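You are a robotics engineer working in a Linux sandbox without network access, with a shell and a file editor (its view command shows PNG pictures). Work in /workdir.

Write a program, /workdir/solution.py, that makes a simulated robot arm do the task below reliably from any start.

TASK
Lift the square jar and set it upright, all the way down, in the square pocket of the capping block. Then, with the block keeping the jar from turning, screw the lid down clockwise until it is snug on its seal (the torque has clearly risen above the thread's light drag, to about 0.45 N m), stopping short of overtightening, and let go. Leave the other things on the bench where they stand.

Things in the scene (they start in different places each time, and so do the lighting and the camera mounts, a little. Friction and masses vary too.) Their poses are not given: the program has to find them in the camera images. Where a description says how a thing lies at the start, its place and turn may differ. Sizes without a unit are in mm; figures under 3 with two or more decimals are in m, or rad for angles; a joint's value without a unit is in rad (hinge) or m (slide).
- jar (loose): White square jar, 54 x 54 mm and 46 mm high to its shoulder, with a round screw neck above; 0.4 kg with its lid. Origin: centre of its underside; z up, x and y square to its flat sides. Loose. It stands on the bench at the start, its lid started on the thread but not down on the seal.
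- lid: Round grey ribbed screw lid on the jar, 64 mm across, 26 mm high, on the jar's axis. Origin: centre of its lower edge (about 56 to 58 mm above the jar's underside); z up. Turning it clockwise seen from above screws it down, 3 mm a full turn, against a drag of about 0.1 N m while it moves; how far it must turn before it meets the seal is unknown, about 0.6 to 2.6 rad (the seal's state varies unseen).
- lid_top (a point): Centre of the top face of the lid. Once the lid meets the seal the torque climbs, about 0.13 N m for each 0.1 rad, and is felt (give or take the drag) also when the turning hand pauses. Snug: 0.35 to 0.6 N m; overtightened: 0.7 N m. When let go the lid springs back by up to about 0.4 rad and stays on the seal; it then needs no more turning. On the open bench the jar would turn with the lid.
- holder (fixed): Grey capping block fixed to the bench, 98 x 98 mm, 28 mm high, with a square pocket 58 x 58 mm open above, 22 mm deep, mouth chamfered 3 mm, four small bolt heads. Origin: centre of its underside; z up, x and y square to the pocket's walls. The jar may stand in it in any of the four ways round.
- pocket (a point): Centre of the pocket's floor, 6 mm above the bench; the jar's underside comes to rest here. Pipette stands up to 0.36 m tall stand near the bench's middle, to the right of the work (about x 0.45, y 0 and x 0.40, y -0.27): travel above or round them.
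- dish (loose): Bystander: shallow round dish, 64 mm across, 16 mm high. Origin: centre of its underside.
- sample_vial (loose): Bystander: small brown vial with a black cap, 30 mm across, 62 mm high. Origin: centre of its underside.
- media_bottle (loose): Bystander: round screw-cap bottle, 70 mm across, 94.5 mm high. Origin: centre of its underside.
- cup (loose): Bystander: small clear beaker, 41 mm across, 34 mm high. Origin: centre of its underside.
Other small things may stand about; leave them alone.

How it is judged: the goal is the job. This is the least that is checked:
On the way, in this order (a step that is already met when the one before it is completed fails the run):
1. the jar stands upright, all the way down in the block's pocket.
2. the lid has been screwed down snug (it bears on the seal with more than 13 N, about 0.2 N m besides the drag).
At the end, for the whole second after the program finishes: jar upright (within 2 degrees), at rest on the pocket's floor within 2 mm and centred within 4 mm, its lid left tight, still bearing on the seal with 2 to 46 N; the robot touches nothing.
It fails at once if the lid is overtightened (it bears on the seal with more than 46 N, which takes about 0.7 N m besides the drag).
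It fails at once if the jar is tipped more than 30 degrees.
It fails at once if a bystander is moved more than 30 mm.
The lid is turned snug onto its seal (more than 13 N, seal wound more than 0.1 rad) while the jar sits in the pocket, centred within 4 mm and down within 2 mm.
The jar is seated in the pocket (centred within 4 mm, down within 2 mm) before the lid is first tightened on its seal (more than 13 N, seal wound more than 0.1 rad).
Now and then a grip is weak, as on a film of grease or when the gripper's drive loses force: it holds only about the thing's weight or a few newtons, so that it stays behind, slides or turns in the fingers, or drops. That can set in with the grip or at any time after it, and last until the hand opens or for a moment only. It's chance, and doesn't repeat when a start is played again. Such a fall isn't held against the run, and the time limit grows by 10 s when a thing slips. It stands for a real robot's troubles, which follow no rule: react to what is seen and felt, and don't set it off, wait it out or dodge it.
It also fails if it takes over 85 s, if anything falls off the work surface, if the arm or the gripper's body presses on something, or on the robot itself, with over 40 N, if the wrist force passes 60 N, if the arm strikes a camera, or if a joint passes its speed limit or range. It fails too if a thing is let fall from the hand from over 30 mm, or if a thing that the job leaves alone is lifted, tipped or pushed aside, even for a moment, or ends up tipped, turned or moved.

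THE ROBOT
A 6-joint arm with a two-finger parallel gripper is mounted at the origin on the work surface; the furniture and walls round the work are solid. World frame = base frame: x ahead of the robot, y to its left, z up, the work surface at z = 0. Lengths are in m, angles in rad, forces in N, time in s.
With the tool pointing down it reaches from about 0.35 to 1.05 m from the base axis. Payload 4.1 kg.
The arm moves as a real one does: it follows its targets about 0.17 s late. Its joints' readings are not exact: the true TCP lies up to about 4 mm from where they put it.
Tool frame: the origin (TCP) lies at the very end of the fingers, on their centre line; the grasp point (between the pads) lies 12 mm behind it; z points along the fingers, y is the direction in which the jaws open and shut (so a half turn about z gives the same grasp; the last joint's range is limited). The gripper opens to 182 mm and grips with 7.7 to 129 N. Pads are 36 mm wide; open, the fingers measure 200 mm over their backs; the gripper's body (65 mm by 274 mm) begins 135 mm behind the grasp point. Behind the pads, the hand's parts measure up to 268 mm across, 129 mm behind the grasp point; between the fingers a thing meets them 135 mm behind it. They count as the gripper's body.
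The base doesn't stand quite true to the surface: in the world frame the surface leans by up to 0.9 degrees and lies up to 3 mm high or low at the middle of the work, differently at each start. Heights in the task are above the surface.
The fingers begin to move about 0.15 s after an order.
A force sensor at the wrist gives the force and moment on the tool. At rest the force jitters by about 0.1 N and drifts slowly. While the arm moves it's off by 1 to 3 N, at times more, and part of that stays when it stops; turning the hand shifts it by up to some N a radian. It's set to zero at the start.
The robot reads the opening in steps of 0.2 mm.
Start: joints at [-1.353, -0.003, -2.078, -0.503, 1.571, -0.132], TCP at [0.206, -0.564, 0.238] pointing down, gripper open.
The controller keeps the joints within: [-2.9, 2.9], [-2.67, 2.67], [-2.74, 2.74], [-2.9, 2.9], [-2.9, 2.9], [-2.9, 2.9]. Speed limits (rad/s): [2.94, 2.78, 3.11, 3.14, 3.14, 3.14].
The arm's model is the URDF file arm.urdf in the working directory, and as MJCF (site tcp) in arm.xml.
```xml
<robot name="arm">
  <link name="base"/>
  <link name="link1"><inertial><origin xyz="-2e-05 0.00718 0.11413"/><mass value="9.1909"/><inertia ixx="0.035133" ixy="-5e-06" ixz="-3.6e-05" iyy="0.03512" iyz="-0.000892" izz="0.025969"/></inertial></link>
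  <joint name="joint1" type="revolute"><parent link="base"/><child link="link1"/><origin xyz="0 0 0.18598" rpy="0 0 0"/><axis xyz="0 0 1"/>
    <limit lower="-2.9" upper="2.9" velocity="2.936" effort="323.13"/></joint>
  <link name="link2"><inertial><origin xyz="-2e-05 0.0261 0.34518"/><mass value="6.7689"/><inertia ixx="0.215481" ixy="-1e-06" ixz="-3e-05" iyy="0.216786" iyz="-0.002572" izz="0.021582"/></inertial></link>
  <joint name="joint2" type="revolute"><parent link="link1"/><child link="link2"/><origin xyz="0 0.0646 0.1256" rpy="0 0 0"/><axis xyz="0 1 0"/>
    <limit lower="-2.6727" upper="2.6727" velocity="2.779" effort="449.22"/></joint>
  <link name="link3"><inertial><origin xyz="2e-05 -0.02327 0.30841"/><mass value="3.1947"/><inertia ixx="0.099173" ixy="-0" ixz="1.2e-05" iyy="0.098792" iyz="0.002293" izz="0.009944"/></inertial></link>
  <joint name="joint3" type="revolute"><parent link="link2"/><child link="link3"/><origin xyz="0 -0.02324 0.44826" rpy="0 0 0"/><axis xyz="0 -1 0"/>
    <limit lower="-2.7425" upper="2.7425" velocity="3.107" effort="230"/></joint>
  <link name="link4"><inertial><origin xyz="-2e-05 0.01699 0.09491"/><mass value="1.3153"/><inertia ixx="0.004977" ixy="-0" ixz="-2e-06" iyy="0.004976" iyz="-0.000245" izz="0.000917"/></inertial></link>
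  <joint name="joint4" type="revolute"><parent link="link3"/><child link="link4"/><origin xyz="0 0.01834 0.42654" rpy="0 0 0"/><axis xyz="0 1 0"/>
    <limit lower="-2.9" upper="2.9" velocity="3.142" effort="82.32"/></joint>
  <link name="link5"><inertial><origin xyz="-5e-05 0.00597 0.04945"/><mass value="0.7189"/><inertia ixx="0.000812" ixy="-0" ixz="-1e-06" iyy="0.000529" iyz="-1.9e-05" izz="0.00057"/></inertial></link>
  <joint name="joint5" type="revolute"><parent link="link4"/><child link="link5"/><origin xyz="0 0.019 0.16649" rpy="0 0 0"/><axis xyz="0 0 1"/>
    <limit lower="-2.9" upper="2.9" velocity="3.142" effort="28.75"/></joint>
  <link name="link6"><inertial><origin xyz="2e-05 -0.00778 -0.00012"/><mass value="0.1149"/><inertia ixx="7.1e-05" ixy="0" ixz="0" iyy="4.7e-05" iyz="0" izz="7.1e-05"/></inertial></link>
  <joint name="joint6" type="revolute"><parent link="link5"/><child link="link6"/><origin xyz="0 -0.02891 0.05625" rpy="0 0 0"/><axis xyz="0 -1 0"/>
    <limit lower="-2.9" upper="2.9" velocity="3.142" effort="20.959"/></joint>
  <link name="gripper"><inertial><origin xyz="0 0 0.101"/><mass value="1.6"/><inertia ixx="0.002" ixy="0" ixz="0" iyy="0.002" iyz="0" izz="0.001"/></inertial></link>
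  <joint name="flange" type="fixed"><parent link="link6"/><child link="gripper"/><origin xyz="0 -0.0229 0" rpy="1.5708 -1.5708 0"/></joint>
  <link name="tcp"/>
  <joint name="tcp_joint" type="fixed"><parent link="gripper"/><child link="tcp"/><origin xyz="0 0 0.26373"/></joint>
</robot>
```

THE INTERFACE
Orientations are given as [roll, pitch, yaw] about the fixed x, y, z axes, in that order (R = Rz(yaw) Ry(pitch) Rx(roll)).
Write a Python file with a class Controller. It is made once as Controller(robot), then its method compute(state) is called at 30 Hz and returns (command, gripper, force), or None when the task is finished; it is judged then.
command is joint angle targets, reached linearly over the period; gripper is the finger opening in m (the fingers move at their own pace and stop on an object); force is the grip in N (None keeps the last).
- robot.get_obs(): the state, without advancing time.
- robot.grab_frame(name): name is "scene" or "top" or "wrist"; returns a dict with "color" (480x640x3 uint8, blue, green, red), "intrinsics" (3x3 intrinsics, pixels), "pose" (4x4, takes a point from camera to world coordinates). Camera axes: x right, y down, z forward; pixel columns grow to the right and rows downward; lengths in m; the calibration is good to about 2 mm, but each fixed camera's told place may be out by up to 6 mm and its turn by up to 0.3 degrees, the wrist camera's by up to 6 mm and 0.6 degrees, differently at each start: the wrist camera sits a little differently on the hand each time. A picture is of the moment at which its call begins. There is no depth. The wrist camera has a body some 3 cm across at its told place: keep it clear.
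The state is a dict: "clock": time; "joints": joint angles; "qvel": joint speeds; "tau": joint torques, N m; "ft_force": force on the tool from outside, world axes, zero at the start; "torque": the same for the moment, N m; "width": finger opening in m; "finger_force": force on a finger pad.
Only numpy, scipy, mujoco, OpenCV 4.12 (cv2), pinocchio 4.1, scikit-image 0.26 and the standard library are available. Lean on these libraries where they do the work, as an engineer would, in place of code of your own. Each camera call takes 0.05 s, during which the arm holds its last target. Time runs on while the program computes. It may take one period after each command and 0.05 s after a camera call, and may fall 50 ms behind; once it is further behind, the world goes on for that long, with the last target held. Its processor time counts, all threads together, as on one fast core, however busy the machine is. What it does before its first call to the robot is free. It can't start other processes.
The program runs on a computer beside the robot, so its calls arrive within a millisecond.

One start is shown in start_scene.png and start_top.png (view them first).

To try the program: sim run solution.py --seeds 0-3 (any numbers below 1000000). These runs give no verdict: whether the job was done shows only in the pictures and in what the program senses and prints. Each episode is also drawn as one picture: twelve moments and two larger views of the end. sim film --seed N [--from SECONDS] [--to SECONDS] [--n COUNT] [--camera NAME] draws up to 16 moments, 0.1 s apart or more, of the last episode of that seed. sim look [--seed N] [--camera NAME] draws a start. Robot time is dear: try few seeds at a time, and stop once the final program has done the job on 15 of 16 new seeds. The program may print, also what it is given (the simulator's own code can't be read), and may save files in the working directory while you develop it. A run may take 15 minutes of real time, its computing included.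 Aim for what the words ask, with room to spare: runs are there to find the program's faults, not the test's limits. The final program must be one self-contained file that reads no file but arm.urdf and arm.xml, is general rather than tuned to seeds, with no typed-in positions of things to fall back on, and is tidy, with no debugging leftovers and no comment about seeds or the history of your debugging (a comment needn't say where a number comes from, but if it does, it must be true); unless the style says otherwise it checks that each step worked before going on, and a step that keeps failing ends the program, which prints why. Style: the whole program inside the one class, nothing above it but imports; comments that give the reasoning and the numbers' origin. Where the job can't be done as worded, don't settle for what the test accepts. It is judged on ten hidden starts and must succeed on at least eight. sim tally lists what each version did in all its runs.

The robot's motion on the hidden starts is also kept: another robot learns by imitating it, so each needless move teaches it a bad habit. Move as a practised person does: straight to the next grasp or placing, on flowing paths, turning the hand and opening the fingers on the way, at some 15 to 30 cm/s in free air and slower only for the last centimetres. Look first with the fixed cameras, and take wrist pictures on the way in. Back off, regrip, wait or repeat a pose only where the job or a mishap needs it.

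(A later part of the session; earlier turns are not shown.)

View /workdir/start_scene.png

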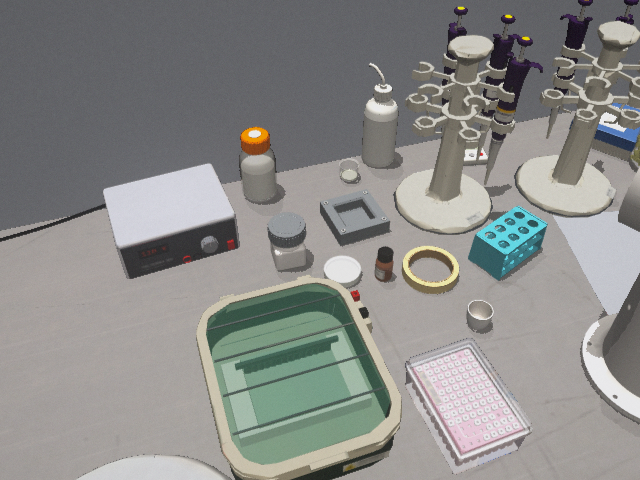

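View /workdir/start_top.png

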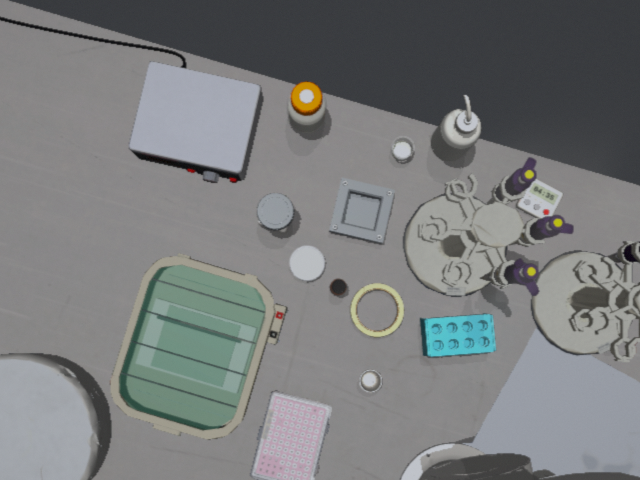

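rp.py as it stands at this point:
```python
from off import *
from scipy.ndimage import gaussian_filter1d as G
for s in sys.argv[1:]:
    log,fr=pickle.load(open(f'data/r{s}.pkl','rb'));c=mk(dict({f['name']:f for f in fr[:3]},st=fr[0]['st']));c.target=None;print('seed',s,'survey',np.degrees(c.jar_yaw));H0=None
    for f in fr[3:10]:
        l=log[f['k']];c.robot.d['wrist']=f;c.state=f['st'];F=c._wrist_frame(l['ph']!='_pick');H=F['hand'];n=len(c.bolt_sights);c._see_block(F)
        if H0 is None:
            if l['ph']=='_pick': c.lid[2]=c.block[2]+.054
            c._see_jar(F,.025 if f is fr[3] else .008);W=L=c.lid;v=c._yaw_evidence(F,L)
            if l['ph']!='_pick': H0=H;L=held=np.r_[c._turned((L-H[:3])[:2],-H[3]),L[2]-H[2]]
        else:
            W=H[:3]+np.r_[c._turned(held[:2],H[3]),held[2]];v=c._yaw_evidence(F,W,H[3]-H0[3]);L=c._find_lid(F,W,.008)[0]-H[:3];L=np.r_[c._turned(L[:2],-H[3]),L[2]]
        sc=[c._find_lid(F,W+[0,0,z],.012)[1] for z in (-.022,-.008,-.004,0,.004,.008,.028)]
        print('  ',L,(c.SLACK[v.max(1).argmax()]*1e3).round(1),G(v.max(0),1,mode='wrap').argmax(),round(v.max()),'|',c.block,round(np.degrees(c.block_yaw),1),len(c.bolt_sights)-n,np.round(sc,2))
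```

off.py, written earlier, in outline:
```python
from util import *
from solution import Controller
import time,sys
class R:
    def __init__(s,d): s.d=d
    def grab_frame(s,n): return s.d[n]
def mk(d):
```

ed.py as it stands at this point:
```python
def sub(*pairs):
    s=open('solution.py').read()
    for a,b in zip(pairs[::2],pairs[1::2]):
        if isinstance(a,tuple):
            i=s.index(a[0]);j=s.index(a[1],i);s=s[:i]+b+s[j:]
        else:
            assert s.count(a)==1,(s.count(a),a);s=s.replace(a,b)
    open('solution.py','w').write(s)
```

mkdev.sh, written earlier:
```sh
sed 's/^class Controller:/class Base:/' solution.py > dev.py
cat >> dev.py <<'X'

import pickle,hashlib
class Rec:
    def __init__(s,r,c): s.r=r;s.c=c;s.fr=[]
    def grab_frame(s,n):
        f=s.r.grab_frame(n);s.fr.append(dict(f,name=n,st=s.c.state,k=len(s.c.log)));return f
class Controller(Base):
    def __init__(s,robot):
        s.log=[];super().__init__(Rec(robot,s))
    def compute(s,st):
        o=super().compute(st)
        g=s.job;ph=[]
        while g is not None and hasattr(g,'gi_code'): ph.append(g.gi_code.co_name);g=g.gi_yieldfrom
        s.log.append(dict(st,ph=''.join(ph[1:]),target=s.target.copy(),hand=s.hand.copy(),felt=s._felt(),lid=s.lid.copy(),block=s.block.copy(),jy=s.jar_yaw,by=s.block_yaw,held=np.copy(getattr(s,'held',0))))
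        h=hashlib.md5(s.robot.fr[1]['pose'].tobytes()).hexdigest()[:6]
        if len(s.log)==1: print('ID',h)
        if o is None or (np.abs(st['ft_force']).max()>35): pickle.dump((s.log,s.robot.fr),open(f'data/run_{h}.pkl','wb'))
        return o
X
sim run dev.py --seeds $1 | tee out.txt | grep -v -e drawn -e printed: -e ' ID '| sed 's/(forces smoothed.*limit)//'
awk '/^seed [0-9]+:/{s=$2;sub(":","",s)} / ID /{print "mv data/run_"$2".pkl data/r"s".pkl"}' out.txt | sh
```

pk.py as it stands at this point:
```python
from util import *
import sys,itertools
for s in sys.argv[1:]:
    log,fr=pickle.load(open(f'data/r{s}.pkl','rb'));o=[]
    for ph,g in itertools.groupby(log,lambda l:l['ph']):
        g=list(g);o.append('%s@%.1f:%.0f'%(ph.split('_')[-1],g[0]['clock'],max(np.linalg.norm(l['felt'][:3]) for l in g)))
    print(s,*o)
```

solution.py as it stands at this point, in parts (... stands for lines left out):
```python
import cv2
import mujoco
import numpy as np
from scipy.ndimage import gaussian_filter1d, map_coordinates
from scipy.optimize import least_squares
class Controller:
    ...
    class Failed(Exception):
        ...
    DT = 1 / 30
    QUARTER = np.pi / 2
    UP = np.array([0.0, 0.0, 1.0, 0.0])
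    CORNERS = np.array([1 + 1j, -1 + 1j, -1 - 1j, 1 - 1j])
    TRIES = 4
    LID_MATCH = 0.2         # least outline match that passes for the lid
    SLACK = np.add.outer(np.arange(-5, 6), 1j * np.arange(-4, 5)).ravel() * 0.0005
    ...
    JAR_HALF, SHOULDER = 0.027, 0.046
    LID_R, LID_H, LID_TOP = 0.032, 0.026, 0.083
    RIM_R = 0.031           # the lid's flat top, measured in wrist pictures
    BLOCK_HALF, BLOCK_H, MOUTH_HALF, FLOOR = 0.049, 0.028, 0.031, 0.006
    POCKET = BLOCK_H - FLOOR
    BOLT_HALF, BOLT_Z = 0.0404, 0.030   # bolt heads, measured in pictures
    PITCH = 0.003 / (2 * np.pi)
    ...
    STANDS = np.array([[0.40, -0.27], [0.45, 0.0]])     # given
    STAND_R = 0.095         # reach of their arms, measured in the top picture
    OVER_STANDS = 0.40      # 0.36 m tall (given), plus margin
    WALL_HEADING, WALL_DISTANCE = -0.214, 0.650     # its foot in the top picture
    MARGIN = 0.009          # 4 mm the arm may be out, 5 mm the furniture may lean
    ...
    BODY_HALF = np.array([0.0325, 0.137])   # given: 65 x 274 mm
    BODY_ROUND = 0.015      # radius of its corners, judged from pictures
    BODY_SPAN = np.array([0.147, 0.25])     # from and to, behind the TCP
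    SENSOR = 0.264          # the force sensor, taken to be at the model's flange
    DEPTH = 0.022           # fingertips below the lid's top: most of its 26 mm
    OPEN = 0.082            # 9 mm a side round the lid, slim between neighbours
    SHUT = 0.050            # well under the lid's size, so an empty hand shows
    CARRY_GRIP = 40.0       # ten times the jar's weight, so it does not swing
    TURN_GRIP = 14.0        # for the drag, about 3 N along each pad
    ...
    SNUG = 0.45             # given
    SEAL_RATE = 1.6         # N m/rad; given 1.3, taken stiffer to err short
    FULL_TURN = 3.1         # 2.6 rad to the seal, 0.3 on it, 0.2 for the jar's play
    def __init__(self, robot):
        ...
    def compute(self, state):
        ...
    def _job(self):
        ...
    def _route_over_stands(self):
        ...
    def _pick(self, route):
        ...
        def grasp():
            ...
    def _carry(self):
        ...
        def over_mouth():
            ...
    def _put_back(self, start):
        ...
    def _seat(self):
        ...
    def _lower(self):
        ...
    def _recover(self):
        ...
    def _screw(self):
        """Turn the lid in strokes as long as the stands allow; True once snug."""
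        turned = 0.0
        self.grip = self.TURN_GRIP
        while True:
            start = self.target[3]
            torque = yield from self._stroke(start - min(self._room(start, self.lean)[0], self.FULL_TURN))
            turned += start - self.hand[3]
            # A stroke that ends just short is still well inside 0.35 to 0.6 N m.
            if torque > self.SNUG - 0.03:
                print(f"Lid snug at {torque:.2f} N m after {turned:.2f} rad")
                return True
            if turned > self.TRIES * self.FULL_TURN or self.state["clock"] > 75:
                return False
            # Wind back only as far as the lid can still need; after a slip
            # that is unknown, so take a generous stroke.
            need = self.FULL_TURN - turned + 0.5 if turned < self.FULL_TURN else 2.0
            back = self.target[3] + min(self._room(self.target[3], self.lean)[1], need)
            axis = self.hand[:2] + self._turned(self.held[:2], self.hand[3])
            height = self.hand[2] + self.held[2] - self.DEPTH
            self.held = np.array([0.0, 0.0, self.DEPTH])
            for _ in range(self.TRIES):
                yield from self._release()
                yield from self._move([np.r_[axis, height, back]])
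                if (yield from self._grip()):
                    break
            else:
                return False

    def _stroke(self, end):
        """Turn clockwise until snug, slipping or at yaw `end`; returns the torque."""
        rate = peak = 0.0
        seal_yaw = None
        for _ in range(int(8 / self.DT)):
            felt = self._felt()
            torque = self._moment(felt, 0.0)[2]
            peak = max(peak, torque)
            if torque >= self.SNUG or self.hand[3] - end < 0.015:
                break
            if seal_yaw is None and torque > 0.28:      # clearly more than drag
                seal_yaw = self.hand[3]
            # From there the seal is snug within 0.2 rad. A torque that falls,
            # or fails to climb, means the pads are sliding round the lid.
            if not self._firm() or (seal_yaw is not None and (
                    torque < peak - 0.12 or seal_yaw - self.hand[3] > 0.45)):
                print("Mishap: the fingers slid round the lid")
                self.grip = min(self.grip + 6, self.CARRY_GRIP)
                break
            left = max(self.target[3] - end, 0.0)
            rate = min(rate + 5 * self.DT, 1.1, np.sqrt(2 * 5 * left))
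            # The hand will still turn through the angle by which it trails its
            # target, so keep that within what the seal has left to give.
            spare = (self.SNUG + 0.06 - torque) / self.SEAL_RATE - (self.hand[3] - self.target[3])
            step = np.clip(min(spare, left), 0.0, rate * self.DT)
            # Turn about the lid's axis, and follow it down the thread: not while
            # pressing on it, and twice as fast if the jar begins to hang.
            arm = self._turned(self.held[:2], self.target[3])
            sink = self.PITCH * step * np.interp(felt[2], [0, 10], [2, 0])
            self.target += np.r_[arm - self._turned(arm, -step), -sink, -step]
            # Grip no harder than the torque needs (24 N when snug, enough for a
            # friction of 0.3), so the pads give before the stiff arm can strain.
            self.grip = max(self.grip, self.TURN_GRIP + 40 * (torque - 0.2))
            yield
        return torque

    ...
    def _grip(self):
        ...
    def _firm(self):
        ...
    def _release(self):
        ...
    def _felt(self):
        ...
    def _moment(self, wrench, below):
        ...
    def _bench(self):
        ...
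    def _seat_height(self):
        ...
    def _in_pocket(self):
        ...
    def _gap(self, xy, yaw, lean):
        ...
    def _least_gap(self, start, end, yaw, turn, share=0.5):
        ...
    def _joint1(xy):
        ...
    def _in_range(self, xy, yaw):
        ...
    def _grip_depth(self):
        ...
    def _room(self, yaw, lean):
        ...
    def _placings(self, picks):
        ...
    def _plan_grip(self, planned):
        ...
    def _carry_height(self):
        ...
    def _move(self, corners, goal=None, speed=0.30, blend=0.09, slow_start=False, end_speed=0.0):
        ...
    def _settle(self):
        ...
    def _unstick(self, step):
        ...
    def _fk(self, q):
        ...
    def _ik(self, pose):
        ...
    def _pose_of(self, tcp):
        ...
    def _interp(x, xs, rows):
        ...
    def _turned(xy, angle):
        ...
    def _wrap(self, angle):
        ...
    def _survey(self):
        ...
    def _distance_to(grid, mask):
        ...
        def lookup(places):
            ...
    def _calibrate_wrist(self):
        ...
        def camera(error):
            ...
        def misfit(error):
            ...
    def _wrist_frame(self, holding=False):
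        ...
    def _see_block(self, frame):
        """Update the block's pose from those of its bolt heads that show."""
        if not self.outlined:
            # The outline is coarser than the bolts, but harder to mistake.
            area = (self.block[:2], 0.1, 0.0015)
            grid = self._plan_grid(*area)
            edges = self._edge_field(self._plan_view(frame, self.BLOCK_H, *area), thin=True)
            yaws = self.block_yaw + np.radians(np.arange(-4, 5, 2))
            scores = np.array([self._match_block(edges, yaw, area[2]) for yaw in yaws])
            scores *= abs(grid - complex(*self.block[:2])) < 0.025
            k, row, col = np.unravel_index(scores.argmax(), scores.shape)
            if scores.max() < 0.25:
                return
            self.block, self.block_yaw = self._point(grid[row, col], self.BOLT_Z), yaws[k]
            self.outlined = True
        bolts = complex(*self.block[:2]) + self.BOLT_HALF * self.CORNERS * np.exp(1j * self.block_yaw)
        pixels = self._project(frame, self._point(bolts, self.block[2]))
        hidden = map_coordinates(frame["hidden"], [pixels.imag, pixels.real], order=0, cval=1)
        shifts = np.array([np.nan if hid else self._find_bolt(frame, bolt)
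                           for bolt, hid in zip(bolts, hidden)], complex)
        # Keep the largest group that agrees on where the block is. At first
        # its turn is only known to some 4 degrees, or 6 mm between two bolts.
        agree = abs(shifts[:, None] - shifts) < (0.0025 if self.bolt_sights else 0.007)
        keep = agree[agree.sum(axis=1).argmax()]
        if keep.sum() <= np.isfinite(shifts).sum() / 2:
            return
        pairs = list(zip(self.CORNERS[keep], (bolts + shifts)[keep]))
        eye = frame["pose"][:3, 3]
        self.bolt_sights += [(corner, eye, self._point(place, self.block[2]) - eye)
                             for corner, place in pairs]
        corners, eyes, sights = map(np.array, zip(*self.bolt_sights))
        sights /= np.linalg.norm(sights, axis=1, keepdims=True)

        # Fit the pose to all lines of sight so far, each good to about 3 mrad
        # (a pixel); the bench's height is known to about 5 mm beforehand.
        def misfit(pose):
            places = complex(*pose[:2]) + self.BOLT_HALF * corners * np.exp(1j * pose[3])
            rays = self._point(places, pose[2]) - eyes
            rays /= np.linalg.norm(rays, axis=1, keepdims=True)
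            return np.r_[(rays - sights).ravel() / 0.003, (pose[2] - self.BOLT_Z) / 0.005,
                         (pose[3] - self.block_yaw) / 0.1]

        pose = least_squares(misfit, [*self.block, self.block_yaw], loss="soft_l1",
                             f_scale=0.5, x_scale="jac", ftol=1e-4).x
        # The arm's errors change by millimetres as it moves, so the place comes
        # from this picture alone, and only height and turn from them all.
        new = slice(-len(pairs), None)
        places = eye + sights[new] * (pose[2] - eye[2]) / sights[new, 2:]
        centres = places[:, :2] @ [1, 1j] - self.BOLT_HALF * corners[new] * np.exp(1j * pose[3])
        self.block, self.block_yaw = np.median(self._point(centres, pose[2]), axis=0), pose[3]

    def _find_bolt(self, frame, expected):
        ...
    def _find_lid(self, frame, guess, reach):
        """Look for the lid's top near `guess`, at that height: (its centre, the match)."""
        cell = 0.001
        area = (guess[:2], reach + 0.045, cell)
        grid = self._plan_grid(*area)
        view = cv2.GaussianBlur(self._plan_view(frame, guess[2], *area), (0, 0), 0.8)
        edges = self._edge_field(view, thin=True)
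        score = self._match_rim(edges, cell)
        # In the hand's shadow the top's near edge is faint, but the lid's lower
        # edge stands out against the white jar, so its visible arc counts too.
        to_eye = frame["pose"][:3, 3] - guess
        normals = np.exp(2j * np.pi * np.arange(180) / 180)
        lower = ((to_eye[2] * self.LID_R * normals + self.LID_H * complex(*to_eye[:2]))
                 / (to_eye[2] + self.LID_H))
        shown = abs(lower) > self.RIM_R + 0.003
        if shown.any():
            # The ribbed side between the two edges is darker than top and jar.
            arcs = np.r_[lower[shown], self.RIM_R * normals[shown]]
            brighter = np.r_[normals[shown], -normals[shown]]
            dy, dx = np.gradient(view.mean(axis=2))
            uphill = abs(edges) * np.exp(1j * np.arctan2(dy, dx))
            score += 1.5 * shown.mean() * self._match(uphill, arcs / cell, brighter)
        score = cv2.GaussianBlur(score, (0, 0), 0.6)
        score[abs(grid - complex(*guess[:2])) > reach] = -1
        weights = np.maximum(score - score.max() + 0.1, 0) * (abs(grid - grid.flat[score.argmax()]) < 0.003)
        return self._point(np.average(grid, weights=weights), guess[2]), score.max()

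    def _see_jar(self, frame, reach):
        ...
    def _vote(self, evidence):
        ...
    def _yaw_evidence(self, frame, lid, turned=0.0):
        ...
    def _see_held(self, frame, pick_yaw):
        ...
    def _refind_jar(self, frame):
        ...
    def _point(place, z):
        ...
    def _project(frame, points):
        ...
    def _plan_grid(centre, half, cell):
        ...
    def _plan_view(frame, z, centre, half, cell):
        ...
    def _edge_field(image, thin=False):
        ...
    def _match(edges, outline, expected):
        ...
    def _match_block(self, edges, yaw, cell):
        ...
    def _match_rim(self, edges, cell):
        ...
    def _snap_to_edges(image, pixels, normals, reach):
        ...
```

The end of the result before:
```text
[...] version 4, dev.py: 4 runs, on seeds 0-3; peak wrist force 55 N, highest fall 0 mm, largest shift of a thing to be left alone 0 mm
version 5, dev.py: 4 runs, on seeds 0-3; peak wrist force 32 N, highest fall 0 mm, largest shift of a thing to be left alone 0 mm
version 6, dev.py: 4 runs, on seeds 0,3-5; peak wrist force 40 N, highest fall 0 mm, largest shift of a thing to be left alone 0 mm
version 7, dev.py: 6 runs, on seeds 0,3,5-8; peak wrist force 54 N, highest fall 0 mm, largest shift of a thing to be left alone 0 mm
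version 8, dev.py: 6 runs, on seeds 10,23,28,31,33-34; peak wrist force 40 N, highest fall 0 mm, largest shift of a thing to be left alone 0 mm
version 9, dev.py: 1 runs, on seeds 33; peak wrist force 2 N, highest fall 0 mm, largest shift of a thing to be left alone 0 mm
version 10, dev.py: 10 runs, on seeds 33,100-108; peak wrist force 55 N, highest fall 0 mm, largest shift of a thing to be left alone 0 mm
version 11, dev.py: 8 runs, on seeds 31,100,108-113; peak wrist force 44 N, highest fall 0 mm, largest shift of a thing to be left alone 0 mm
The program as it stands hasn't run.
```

```bash
cd /workdir && cat util.py | head -20; cat > tq.py <<'E'
from util import *
from solution import Controller
import sys
c=Controller(None)
S=sys.argv[1:];im=np.full((300*((len(S)+3)//4),1600,3),255,np.uint8)
for i,s in enumerate(S):
    log,fr=pickle.load(open(f'data/r{s}.pkl','rb'));P=[];a=0;prev=None
    for l in log:
        if ('stroke' in l['ph'] or 'release' in l['ph']) and l['width']<.066:
            T=c._fk(l['joints']);c.hand=l['hand'];c.held=l['held'];c.lean=T[:2,2]@[np.cos(c.hand[3]),np.sin(c.hand[3])]
            if prev is not None: a+=prev-l['hand'][3]
            prev=l['hand'][3];t1=c._moment(l['felt'],0)[2];c.lean=round(c.lean/.04)*.04
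            P.append((a,c._moment(l['felt'],0)[2],t1,l['felt'][2]/100,np.hypot(*l['felt'][:2])/100))
        else: prev=None
    P=np.array(P);ox,oy=400*(i%4),300*(i//4)+250
    for t in np.arange(0,.61,.1): cv2.line(im,(ox,int(oy-400*t)),(ox+390,int(oy-400*t)),(220,220,220))
    for k,col in zip((1,2,3,4),((0,0,0),(200,0,200),(0,0,255),(0,160,0))): cv2.polylines(im,[np.c_[ox+P[:,0]*110,oy-P[:,k]*400].astype(np.int32)],False,col)
    cv2.putText(im,s+' lean %.2f'%c.lean,(ox+5,oy-225),0,.5,(0,0,0))
cv2.imwrite('a.png',im)
E
python3 tq.py 31 100 108 109 110 111 112 113
```

View /workdir/a.png

```text
import pickle,cv2,numpy as np
np.set_printoptions(precision=4,suppress=True,linewidth=170)
def load(i): return pickle.load(open(f'data/s{i}.pkl','rb'))
def proj(f,P):
    T=f['pose'];c=(np.asarray(P)-T[:3,3])@T[:3,:3];u=c@f['intrinsics'].T;return u[...,:2]/u[...,2:]
def ray(f,uv):
    d=f['pose'][:3,:3]@np.linalg.solve(f['intrinsics'],[uv[0],uv[1],1]);return f['pose'][:3,3],d/np.linalg.norm(d)
def back(f,uv,z):
    o,d=ray(f,uv);return o+d*(z-o[2])/d[2]
def tri(*rs):
    A=sum(np.eye(3)-np.outer(d,d) for o,d in rs);b=sum((np.eye(3)-np.outer(d,d))@o for o,d in rs);p=np.linalg.solve(A,b)
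    return p,[round(float(np.linalg.norm(np.cross(p-o,d))),4) for o,d in rs]
```

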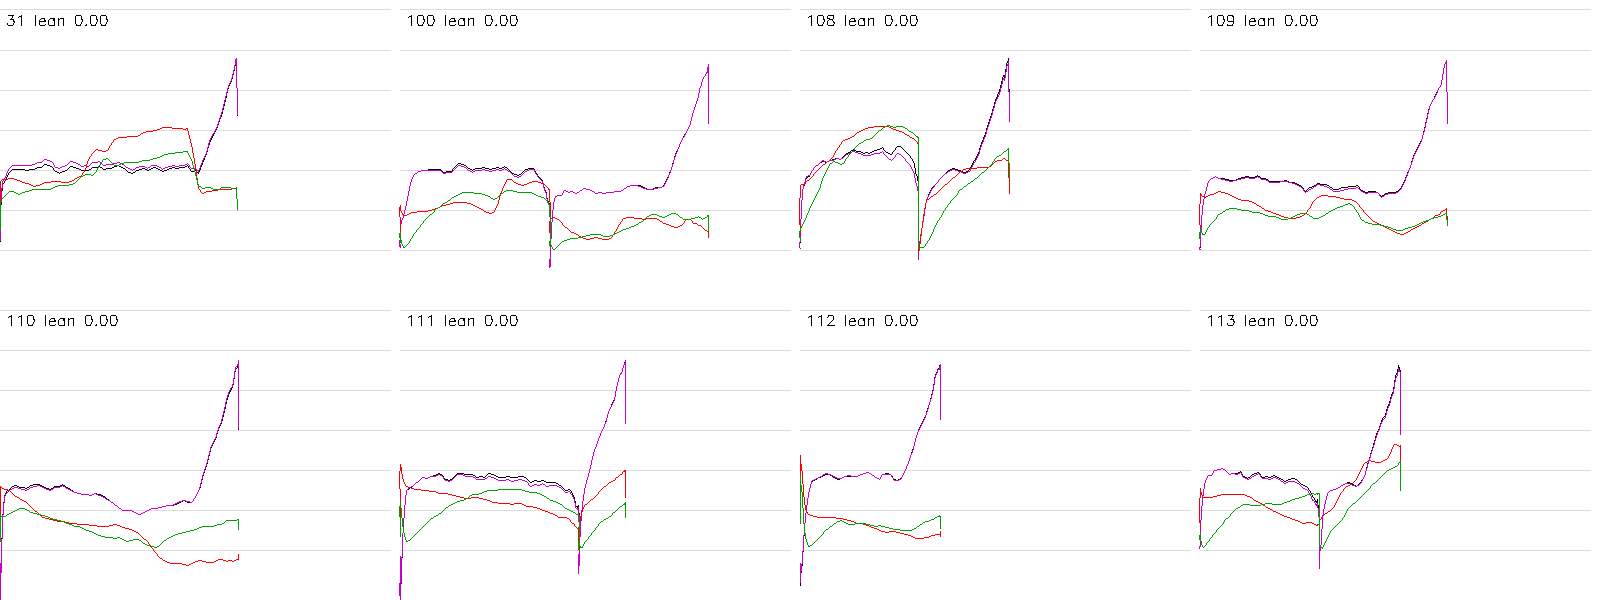

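```bash
cd /workdir && python3 rp.py 3 100 0 108 113; ls data/r*.pkl | tr '\n' ' '
```

```text
seed 3 survey 42.0
   [0.5653 0.1849 0.084 ] (0.5-0.5j) 41 5 | [0.5067 0.3111 0.03  ] 3.0 1 [0.22 0.25 0.26 0.27 0.28 0.29 0.21]
   [0.564  0.1843 0.084 ] (2-0.5j) 45 13 | [0.5067 0.3111 0.03  ] 3.0 0 [0.28 0.34 0.34 0.32 0.3  0.26 0.16]
   [0.5633 0.1844 0.0824] (1.5+0j) 42 29 | [0.5034 0.3099 0.0284] 6.9 1 [0.39 0.49 0.54 0.53 0.48 0.42 0.34]
   [-0.0005 -0.0002  0.0202] (1.5+0j) 41 60 | [0.5005 0.307  0.0272] 3.6 1 [0.38 0.55 0.67 0.68 0.57 0.45 0.21]
   [-0.0004 -0.0001  0.0202] (1+0j) 41 61 | [0.5012 0.3057 0.0296] 3.0 3 [0.39 0.54 0.67 0.69 0.58 0.46 0.22]
   [-0.0004  0.0001  0.0202] (2+0j) 41 52 | [0.5017 0.305  0.0306] 3.0 1 [0.38 0.58 0.69 0.7  0.56 0.46 0.22]
   [-0.0005  0.0001  0.0202] (1.5+0j) 41 55 | [0.501  0.3053 0.0306] 3.1 1 [0.38 0.6  0.72 0.7  0.56 0.44 0.22]
seed 100 survey 51.0
   [0.4348 0.3089 0.0811] (0.5+0j) 47 2 | [0.5209 0.1722 0.0271] 70.9 4 [0.46 0.47 0.49 0.5  0.49 0.46 0.39]
   [0.4343 0.3055 0.0795] 0j 14 2 | [0.5198 0.1732 0.0255] 70.8 2 [0.4  0.41 0.4  0.39 0.36 0.35 0.33]
   [0.4335 0.3049 0.0795] (-0.5+0j) 51 29 | [0.5198 0.1732 0.0255] 70.8 0 [0.47 0.64 0.74 0.77 0.72 0.63 0.38]
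   [-0.0012 -0.0002  0.0227] 0j 51 59 | [0.5198 0.1732 0.0255] 70.8 0 [0.43 0.56 0.68 0.86 0.83 0.65 0.37]
   [-0.0012 -0.0002  0.0227] (-0.5-0.5j) 51 59 | [0.5198 0.1732 0.0255] 70.8 0 [0.44 0.55 0.69 0.86 0.83 0.65 0.39]
   [-0.0011  0.0002  0.0227] (0.5-0.5j) 51 58 | [0.5198 0.1732 0.0255] 70.8 0 [0.42 0.52 0.66 0.79 0.77 0.63 0.38]
   [-0.0011  0.0001  0.0227] (0.5-0.5j) 51 51 | [0.5215 0.1673 0.021 ] 71.0 1 [0.41 0.51 0.66 0.82 0.76 0.61 0.31]
seed 0 survey 3.0000000000000004
   [0.4675 0.4169 0.0851] (2.5-1.5j) 51 9 | [0.5979 0.1997 0.0311] 69.9 4 [0.   0.01 0.01 0.01 0.01 0.01 0.03]
   [0.4628 0.4219 0.0856] (-0.5+0j) 3 39 | [0.5952 0.1994 0.0316] 69.9 4 [0.74 0.75 0.77 0.78 0.75 0.72 0.47]
   [0.4612 0.4208 0.0868] 0.5j 4 37 | [0.5935 0.1987 0.0328] 70.1 1 [0.3  0.44 0.5  0.53 0.48 0.39 0.21]
   [ 0.0008 -0.0002  0.0225] (-0.5+0.5j) 4 49 | [0.5935 0.1987 0.0328] 70.1 0 [0.29 0.43 0.59 0.58 0.44 0.35 0.22]
   [ 0.0005 -0.0003  0.0225] (-0.5+1j) 2 48 | [0.5935 0.1987 0.0328] 70.1 0 [0.3  0.45 0.6  0.62 0.5  0.33 0.18]
   [ 0.0009 -0.0004  0.0225] 0.5j 3 45 | [0.5958 0.1984 0.0336] 69.9 2 [0.27 0.48 0.64 0.66 0.52 0.33 0.22]
   [ 0.0008 -0.0003  0.0225] 0j 4 39 | [0.5965 0.1981 0.0328] 69.7 2 [0.37 0.53 0.68 0.72 0.54 0.39 0.21]
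seed 108 survey 10.0
   [0.5709 0.2849 0.0842] (-0.5-1j) 9 14 | [0.462  0.1634 0.0302] 83.4 4 [0.69 0.67 0.63 0.63 0.61 0.59 0.53]
   [0.5695 0.2848 0.0845] 0j 8 10 | [0.461  0.1639 0.0305] 83.4 3 [0.48 0.54 0.55 0.58 0.56 0.54 0.38]
   [0.5683 0.2853 0.0848] -1j 9 20 | [0.4601 0.1641 0.0308] 83.4 2 [0.48 0.6  0.64 0.68 0.67 0.6  0.4 ]
   [0.0001 0.     0.0226] -0.5j 9 57 | [0.4596 0.1638 0.0312] 83.3 3 [0.44 0.53 0.61 0.75 0.75 0.59 0.36]
   [ 0.0001 -0.      0.0226] (0.5+0j) 9 59 | [0.4596 0.1637 0.031 ] 83.3 3 [0.45 0.54 0.62 0.76 0.73 0.61 0.34]
   [0.0002 0.0001 0.0226] -1j 9 53 | [0.4608 0.1627 0.031 ] 83.4 2 [0.44 0.51 0.58 0.7  0.69 0.59 0.38]
   [0.0002 0.0003 0.0226] (0.5+0j) 10 46 | [0.4612 0.1622 0.031 ] 83.2 2 [0.44 0.52 0.63 0.75 0.74 0.62 0.36]
seed 113 survey 65.0
   [0.4405 0.2881 0.0841] (2.5+0j) 64 2 | [0.4903 0.1598 0.0301] 3.6 2 [0.65 0.54 0.47 0.4  0.4  0.41 0.39]
   [0.44   0.2875 0.0855] (1+0j) 72 3 | [0.4884 0.1596 0.0315] 4.1 3 [0.5  0.42 0.38 0.36 0.36 0.33 0.27]
   [0.4387 0.2878 0.086 ] (1+0j) 66 25 | [0.4872 0.1597 0.032 ] 4.2 1 [0.49 0.55 0.61 0.65 0.65 0.6  0.36]
   [-0.0003  0.0008  0.0226] (1-0.5j) 66 39 | [0.4872 0.1597 0.032 ] 4.2 0 [0.48 0.67 0.78 0.75 0.58 0.51 0.37]
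   [-0.0003  0.0008  0.0226] (1.5-1.5j) 65 26 | [0.4872 0.1597 0.032 ] 4.2 0 [0.49 0.69 0.82 0.79 0.59 0.51 0.34]
   [-0.0005  0.0007  0.0226] (2.5+0j) 57 19 | [0.4872 0.1597 0.032 ] 4.2 0 [0.48 0.67 0.73 0.67 0.59 0.55 0.31]
   [-0.0003  0.0009  0.0226] (2.5-1.5j) 66 27 | [0.4888 0.1595 0.0322] 4.2 2 [0.47 0.65 0.76 0.73 0.59 0.57 0.32]
data/r0.pkl data/r1.pkl data/r10.pkl data/r100.pkl data/r101.pkl data/r102.pkl data/r103.pkl data/r104.pkl data/r105.pkl data/r106.pkl data/r107.pkl data/r108.pkl data/r109.pkl data/r110.pkl data/r111.pkl data/r112.pkl data/r113.pkl data/r2.pkl data/r23.pkl data/r28.pkl data/r3.pkl data/r31.pkl data/r33.pkl data/r34.pkl data/r4.pkl data/r5.pkl data/r6.pkl data/r7.pkl data/r8.pkl
```

```bash
cd /workdir && cat > bz.py <<'E'
from off import *
import glob
E=[]
for s in sorted(int(g[6:-4]) for g in glob.glob('data/r[0-9]*.pkl')):
    log,fr=pickle.load(open(f'data/r{s}.pkl','rb'))
    st=[l for l in log if 'stroke' in l['ph']]
    if not st: continue
    c=mk(dict({f['name']:f for f in fr[:3]},st=fr[0]['st']));c.target=None;ns=[]
    F0=fr[3:10]
    for i,f in enumerate(F0):
        l=log[f['k']]
        if i in(3,4): continue
        c.robot.d['wrist']=f;c.state=f['st'];F=c._wrist_frame(l['ph']!='_pick');n=len(c.bolt_sights);c._see_block(F);ns.append(len(c.bolt_sights)-n)
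    l=st[0];z=l['hand'][2]+l['held'][2]-.089+.03
    e=st[-1];ax=e['hand'][:2]+c._turned(e['held'][:2],e['hand'][3])
    E.append([*(c.block[:2]-ax)*1e3,(c.block[2]-z)*1e3,(.03-z)*1e3]);print(s,ns,np.round(E[-1],1))
print(np.std(E,0),np.mean(E,0))
E
python3 bz.py
```

```text
0 [4, 4, 1, 2, 2] [ 1.1 -0.2  1.4 -1.5]
1 [4, 3, 2, 2, 2] [ 0.3 -2.1  0.5 -0.3]
2 [4, 3, 2, 1, 1] [ 0.5 -0.8  0.2  1.5]
3 [1, 0, 1, 1, 1] [ 3.8  2.6  0.5 -0.5]
4 [3, 4, 0, 0, 1] [ 0.2  0.2 -4.8 -5.5]
5 [4, 4, 2, 3, 3] [ 0.5 -1.2 -3.  -4.4]
6 [4, 2, 4, 2, 1] [1.1 0.6 0.  0.1]
7 [4, 4, 4, 2, 2] [-0.1 -1.3 -1.6 -5.6]
8 [3, 3, 1, 0, 1] [1.5 0.4 0.5 0.5]
10 [4, 4, 4, 2, 2] [0.5 0.7 1.7 1.1]
23 [4, 4, 2, 0, 1] [ 1.2  0.4  0.2 -3.7]
28 [4, 4, 4, 2, 2] [-0.7 -0.3 -0.9 -4.9]
31 [4, 3, 3, 2, 2] [ 0.7 -0.5  1.5 -3.2]
33 [4, 4, 4, 3, 2] [-1.  -1.  -2.1  0.5]
34 [4, 4, 3, 3, 2] [-0.9 -0.7 -1.3  2.9]
100 [4, 2, 0, 0, 1] [ 0.7 -0.6 -3.9  5.1]
101 [4, 4, 4, 2, 3] [-1.1 -1.6  0.4  2.1]
102 [4, 4, 4, 1, 3] [-0.2 -0.2  0.8  3.3]
103 [4, 4, 4, 3, 3] [-0.7 -1.2 -1.1 -0.4]
104 [4, 0, 1, 0, 3] [-0.1 -0.2  2.3  1.4]
105 [3, 2, 1, 1, 2] [-0.3  0.4  1.7 -1. ]
106 [4, 3, 3, 2, 2] [-0.4 -0.5  0.7 -3. ]
107 [4, 4, 2, 0, 2] [-0.8 -0.1 -0.8 -0.5]
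108 [4, 3, 2, 2, 2] [-0.2  0.6  3.1  1.8]
109 [4, 4, 4, 3, 3] [ 0.  -2.2  1.3 -2.4]
110 [3, 4, 4, 2, 2] [ 0.  -1.   0.3 -1.5]
111 [4, 2, 0, 0, 2] [-1.2 -1.1  1.1 -2.2]
112 [4, 2, 1, 1, 2] [-0.9 -1.4 -0.5 -0.8]
113 [2, 3, 1, 0, 2] [-0.6  0.7  1.1 -1.1]
[1.015  0.9846 1.7621 2.6199] [ 0.1063 -0.4059 -0.0245 -0.7624]
```

```bash
cd /workdir && python3 - <<'E'
from ed import sub
sub('''        if keep.sum() <= np.isfinite(shifts).sum() / 2:
            return
        pairs = list(zip(self.CORNERS[keep], (bolts + shifts)[keep]))
        eye = frame["pose"][:3, 3]
''','''        eye = frame["pose"][:3, 3]
        # From over 0.3 m a bolt is a few pixels wide, too few to trust one alone.
        if keep.sum() <= max(np.isfinite(shifts).sum() / 2, eye[2] > 0.3):
            return
        pairs = list(zip(self.CORNERS[keep], (bolts + shifts)[keep]))
''')
E
python3 bz.py; python3 - <<'E'
import pickle
log,fr=pickle.load(open('/workdir/data/r100.pkl','rb'));print([round(f['pose'][2,3],3) for f in fr],fr[0]['intrinsics'])
E
```

```text
0 [4, 4, 0, 2, 2] [ 1.2 -0.1  1.4 -1.5]
1 [4, 3, 2, 2, 2] [ 0.3 -2.1  0.5 -0.3]
2 [4, 3, 2, 0, 0] [-0.4  1.9  0.6  1.5]
3 [0, 0, 3, 0, 0] [ 2.1  0.3  0.1 -0.5]
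4 [3, 4, 0, 0, 0] [-0.5  1.7 -3.6 -5.5]
5 [4, 4, 2, 3, 3] [ 0.5 -1.2 -3.  -4.4]
6 [4, 2, 4, 2, 0] [0.5 0.6 0.6 0.1]
7 [4, 4, 4, 2, 2] [-0.1 -1.3 -1.6 -5.6]
8 [3, 3, 0, 0, 0] [0.3 2.  2.6 0.5]
10 [4, 4, 4, 2, 2] [0.5 0.7 1.7 1.1]
23 [4, 4, 2, 0, 0] [-1.4  1.  -0.2 -3.7]
28 [4, 4, 4, 2, 2] [-0.7 -0.3 -0.9 -4.9]
31 [4, 3, 3, 2, 2] [ 0.7 -0.5  1.5 -3.2]
33 [4, 4, 4, 3, 2] [-1.  -1.  -2.1  0.5]
34 [4, 4, 3, 3, 2] [-0.9 -0.7 -1.3  2.9]
100 [4, 2, 0, 0, 0] [-0.9  5.3  0.6  5.1]
101 [4, 4, 4, 2, 3] [-1.1 -1.6  0.4  2.1]
102 [4, 4, 4, 0, 3] [-0.2 -0.1  0.8  3.3]
103 [4, 4, 4, 3, 3] [-0.7 -1.2 -1.1 -0.4]
104 [4, 0, 0, 0, 3] [-0.2 -0.2  2.3  1.4]
105 [3, 2, 0, 0, 2] [-0.3  0.3  0.8 -1. ]
106 [4, 3, 3, 2, 2] [-0.4 -0.5  0.7 -3. ]
107 [4, 4, 2, 0, 2] [-0.8 -0.1 -0.8 -0.5]
108 [4, 3, 2, 2, 2] [-0.2  0.6  3.1  1.8]
109 [4, 4, 4, 3, 3] [ 0.  -2.2  1.3 -2.4]
110 [3, 4, 4, 2, 2] [ 0.  -1.   0.3 -1.5]
111 [4, 2, 0, 0, 2] [-1.2 -1.1  1.1 -2.2]
112 [4, 2, 0, 0, 2] [-0.9 -1.4 -0.6 -0.8]
113 [2, 3, 0, 0, 2] [-0.6  0.6  0.8 -1.1]
[0.7571 1.4875 1.5397 2.6199] [-0.2192 -0.06    0.2098 -0.7624]
[np.float64(0.481), np.float64(1.397), np.float64(0.765), np.float64(0.59), np.float64(0.499), np.float64(0.389), np.float64(0.3), np.float64(0.31), np.float64(0.35), np.float64(0.348)] [[368.90724275   0.         317.64104768]
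 [  0.         368.90724275 242.81242066]
 [  0.           0.           1.        ]]
```

```bash
cd /workdir && python3 - <<'E'
from ed import sub
sub('''        # From over 0.3 m a bolt is a few pixels wide, too few to trust one alone.
        if keep.sum() <= max(np.isfinite(shifts).sum() / 2, eye[2] > 0.3):
''','''        # A lone bolt may be a speck, so it only counts after a sighting of several.
        if keep.sum() <= max(np.isfinite(shifts).sum() / 2, 0 if self.bolt_sights else 1):
''')
E
python3 bz.py | awk 'NR<8||NR==16||NR>28'
```

```text
0 [4, 4, 1, 2, 2] [ 1.1 -0.2  1.4 -1.5]
1 [4, 3, 2, 2, 2] [ 0.3 -2.1  0.5 -0.3]
2 [4, 3, 2, 1, 1] [ 0.5 -0.8  0.2  1.5]
3 [0, 0, 3, 1, 1] [ 1.4 -0.3  0.6 -0.5]
4 [3, 4, 0, 0, 1] [ 0.2  0.2 -4.8 -5.5]
5 [4, 4, 2, 3, 3] [ 0.5 -1.2 -3.  -4.4]
6 [4, 2, 4, 2, 1] [1.1 0.6 0.  0.1]
100 [4, 2, 0, 0, 1] [ 0.7 -0.6 -3.9  5.1]
113 [2, 3, 1, 0, 2] [-0.6  0.7  1.1 -1.1]
[0.7814 0.8092 1.7629 2.6199] [ 0.0246 -0.5033 -0.0223 -0.7624]
```

```bash
cd /workdir && python3 - <<'E'
from ed import sub
sub('''            back = self.target[3] + min(self._room(self.target[3], self.lean)[1], need)
''','''            ahead, behind = self._room(self.target[3], self.lean)
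            back = self.target[3] + min(behind, max(need - ahead, 0))
''',
'''            if seal_yaw is None and torque > 0.28:      # clearly more than drag
''','''            # A grip slightly off the axis can wedge the jar; opening frees it.
            if np.linalg.norm(felt[:3]) > 44:           # the wrist's limit is 60 N
                print("Mishap: the jar is wedging in the pocket")
                break
            if seal_yaw is None and torque > 0.30:      # clearly more than drag
''',
'''            # From there the seal is snug within 0.2 rad. A torque that falls,''','''            # From there the seal is snug within 0.25 rad. A torque that falls,''')
E
cat > mkfault.sh <<'Y'
# usage: mkfault.sh MODE SEEDS
sed -e '$d' mkdev.sh | sed -e '$d' > /tmp/m.sh; bash /tmp/m.sh
sed -i 's/^class Controller(Base):/class Logged(Base):/' dev.py
cat >> dev.py <<X
MODE='$1'
class Controller(Logged):
    on=None;done=False
    def compute(s,st):
        if s.on is not None and not s.done: st=dict(st,width=.0636,finger_force=s.grip)
        o=super().compute(st)
        if o is None or s.done: return o
        ph=s.log[-1]['ph'];z=s.hand[2]
        if 'carry' in ph and not hasattr(s,'z0'): s.z0=z
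        if s.on is None:
            go={'stay':lambda:'carry' in ph,'drop':lambda:'carry' in ph and z>s.z0+.007,
                'mid':lambda:'carry' in ph and np.linalg.norm(s.hand[:2]-s.block[:2])<.11 and z>s.z0+.03,
                'pocket':lambda:'lower' in ph and z-s._seat_height()<.03,
                'seal':lambda:'stroke' in ph and s._moment(s._felt(),0)[2]>.29,'spin':lambda:'stroke' in ph}[MODE]()
            if go: s.on=st['clock'];print('FAULT',MODE,round(s.on,2))
        if s.on is None: return o
        if o[1]>.07 or (MODE=='stay' and z>s.z0+.018) or (MODE in('drop','mid') and st['clock']>s.on+.3): s.done=True;return o
        return o[0],.0665,o[2]
X
cp dev.py fault.py
rm -f data/tick*; sim run fault.py --seeds $2 | tee out.txt | grep -v -e drawn -e printed: -e ' ID '| sed 's/(forces smoothed.*limit)//'
awk '/^seed [0-9]+:/{s=$2;sub(":","",s)} / ID /{print "mv data/run_"$2".pkl data/r"s".pkl"}' out.txt | sh
Y
bash mkfault.sh stay 120; bash mkfault.sh drop 121; bash mkfault.sh pocket 122; bash mkfault.sh seal 123; python3 pk.py 120 121 122 123
```

```text
seed 120: stopped at 6.84 s: the force at the wrist passed 60 N (6.84 s, 0.14 s of it while the program computed)
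  peaks : {'wrist_N': 62.36, 'joint_speed': 0.26}
    FAULT stay 6.04
    Mishap: the jar slid in the fingers as it was lifted
1 run
seed 121: ran (22.53 s, 0.12 s of it while the program computed)
  peaks : {'wrist_N': 15.72, 'joint_speed': 0.63}
    FAULT drop 6.53
    Mishap: the jar slipped out of the fingers
    Jar seated, -0.7 mm from the expected height
    Lid snug at 0.46 N m after 2.59 rad
1 run
seed 122: ran (27.31 s, 0.17 s of it while the program computed)
  peaks : {'wrist_N': 41.46, 'joint_speed': 0.6}
    FAULT pocket 8.38
    Mishap: the jar caught on the pocket's mouth
    Mishap: the jar caught on the pocket's mouth
    Mishap: the jar caught on the pocket's mouth
    Mishap: the jar caught on the pocket's mouth
    Mishap: the jar caught on the pocket's mouth
    Jar seated, +8.7 mm from the expected height
    Giving up: the lid's torque never rose to snug
1 run
seed 123: ran (15.92 s, 0.12 s of it while the program computed)
  peaks : {'wrist_N': 13.99, 'joint_speed': 0.43}
    Jar seated, +0.4 mm from the expected height
    FAULT seal 11.28
    Mishap: the fingers slid round the lid
    Lid snug at 0.45 N m after 1.96 rad
1 run
mv: cannot stat 'data/run_7f4c56.pkl': No such file or directory
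Traceback (most recent call last):
  File "/workdir/pk.py", line 4, in <module>
    log,fr=pickle.load(open(f'data/r{s}.pkl','rb'));o=[]
                       ~~~~^^^^^^^^^^^^^^^^^^^^^^^
FileNotFoundError: [Errno 2] No such file or directory: 'data/r120.pkl'
```

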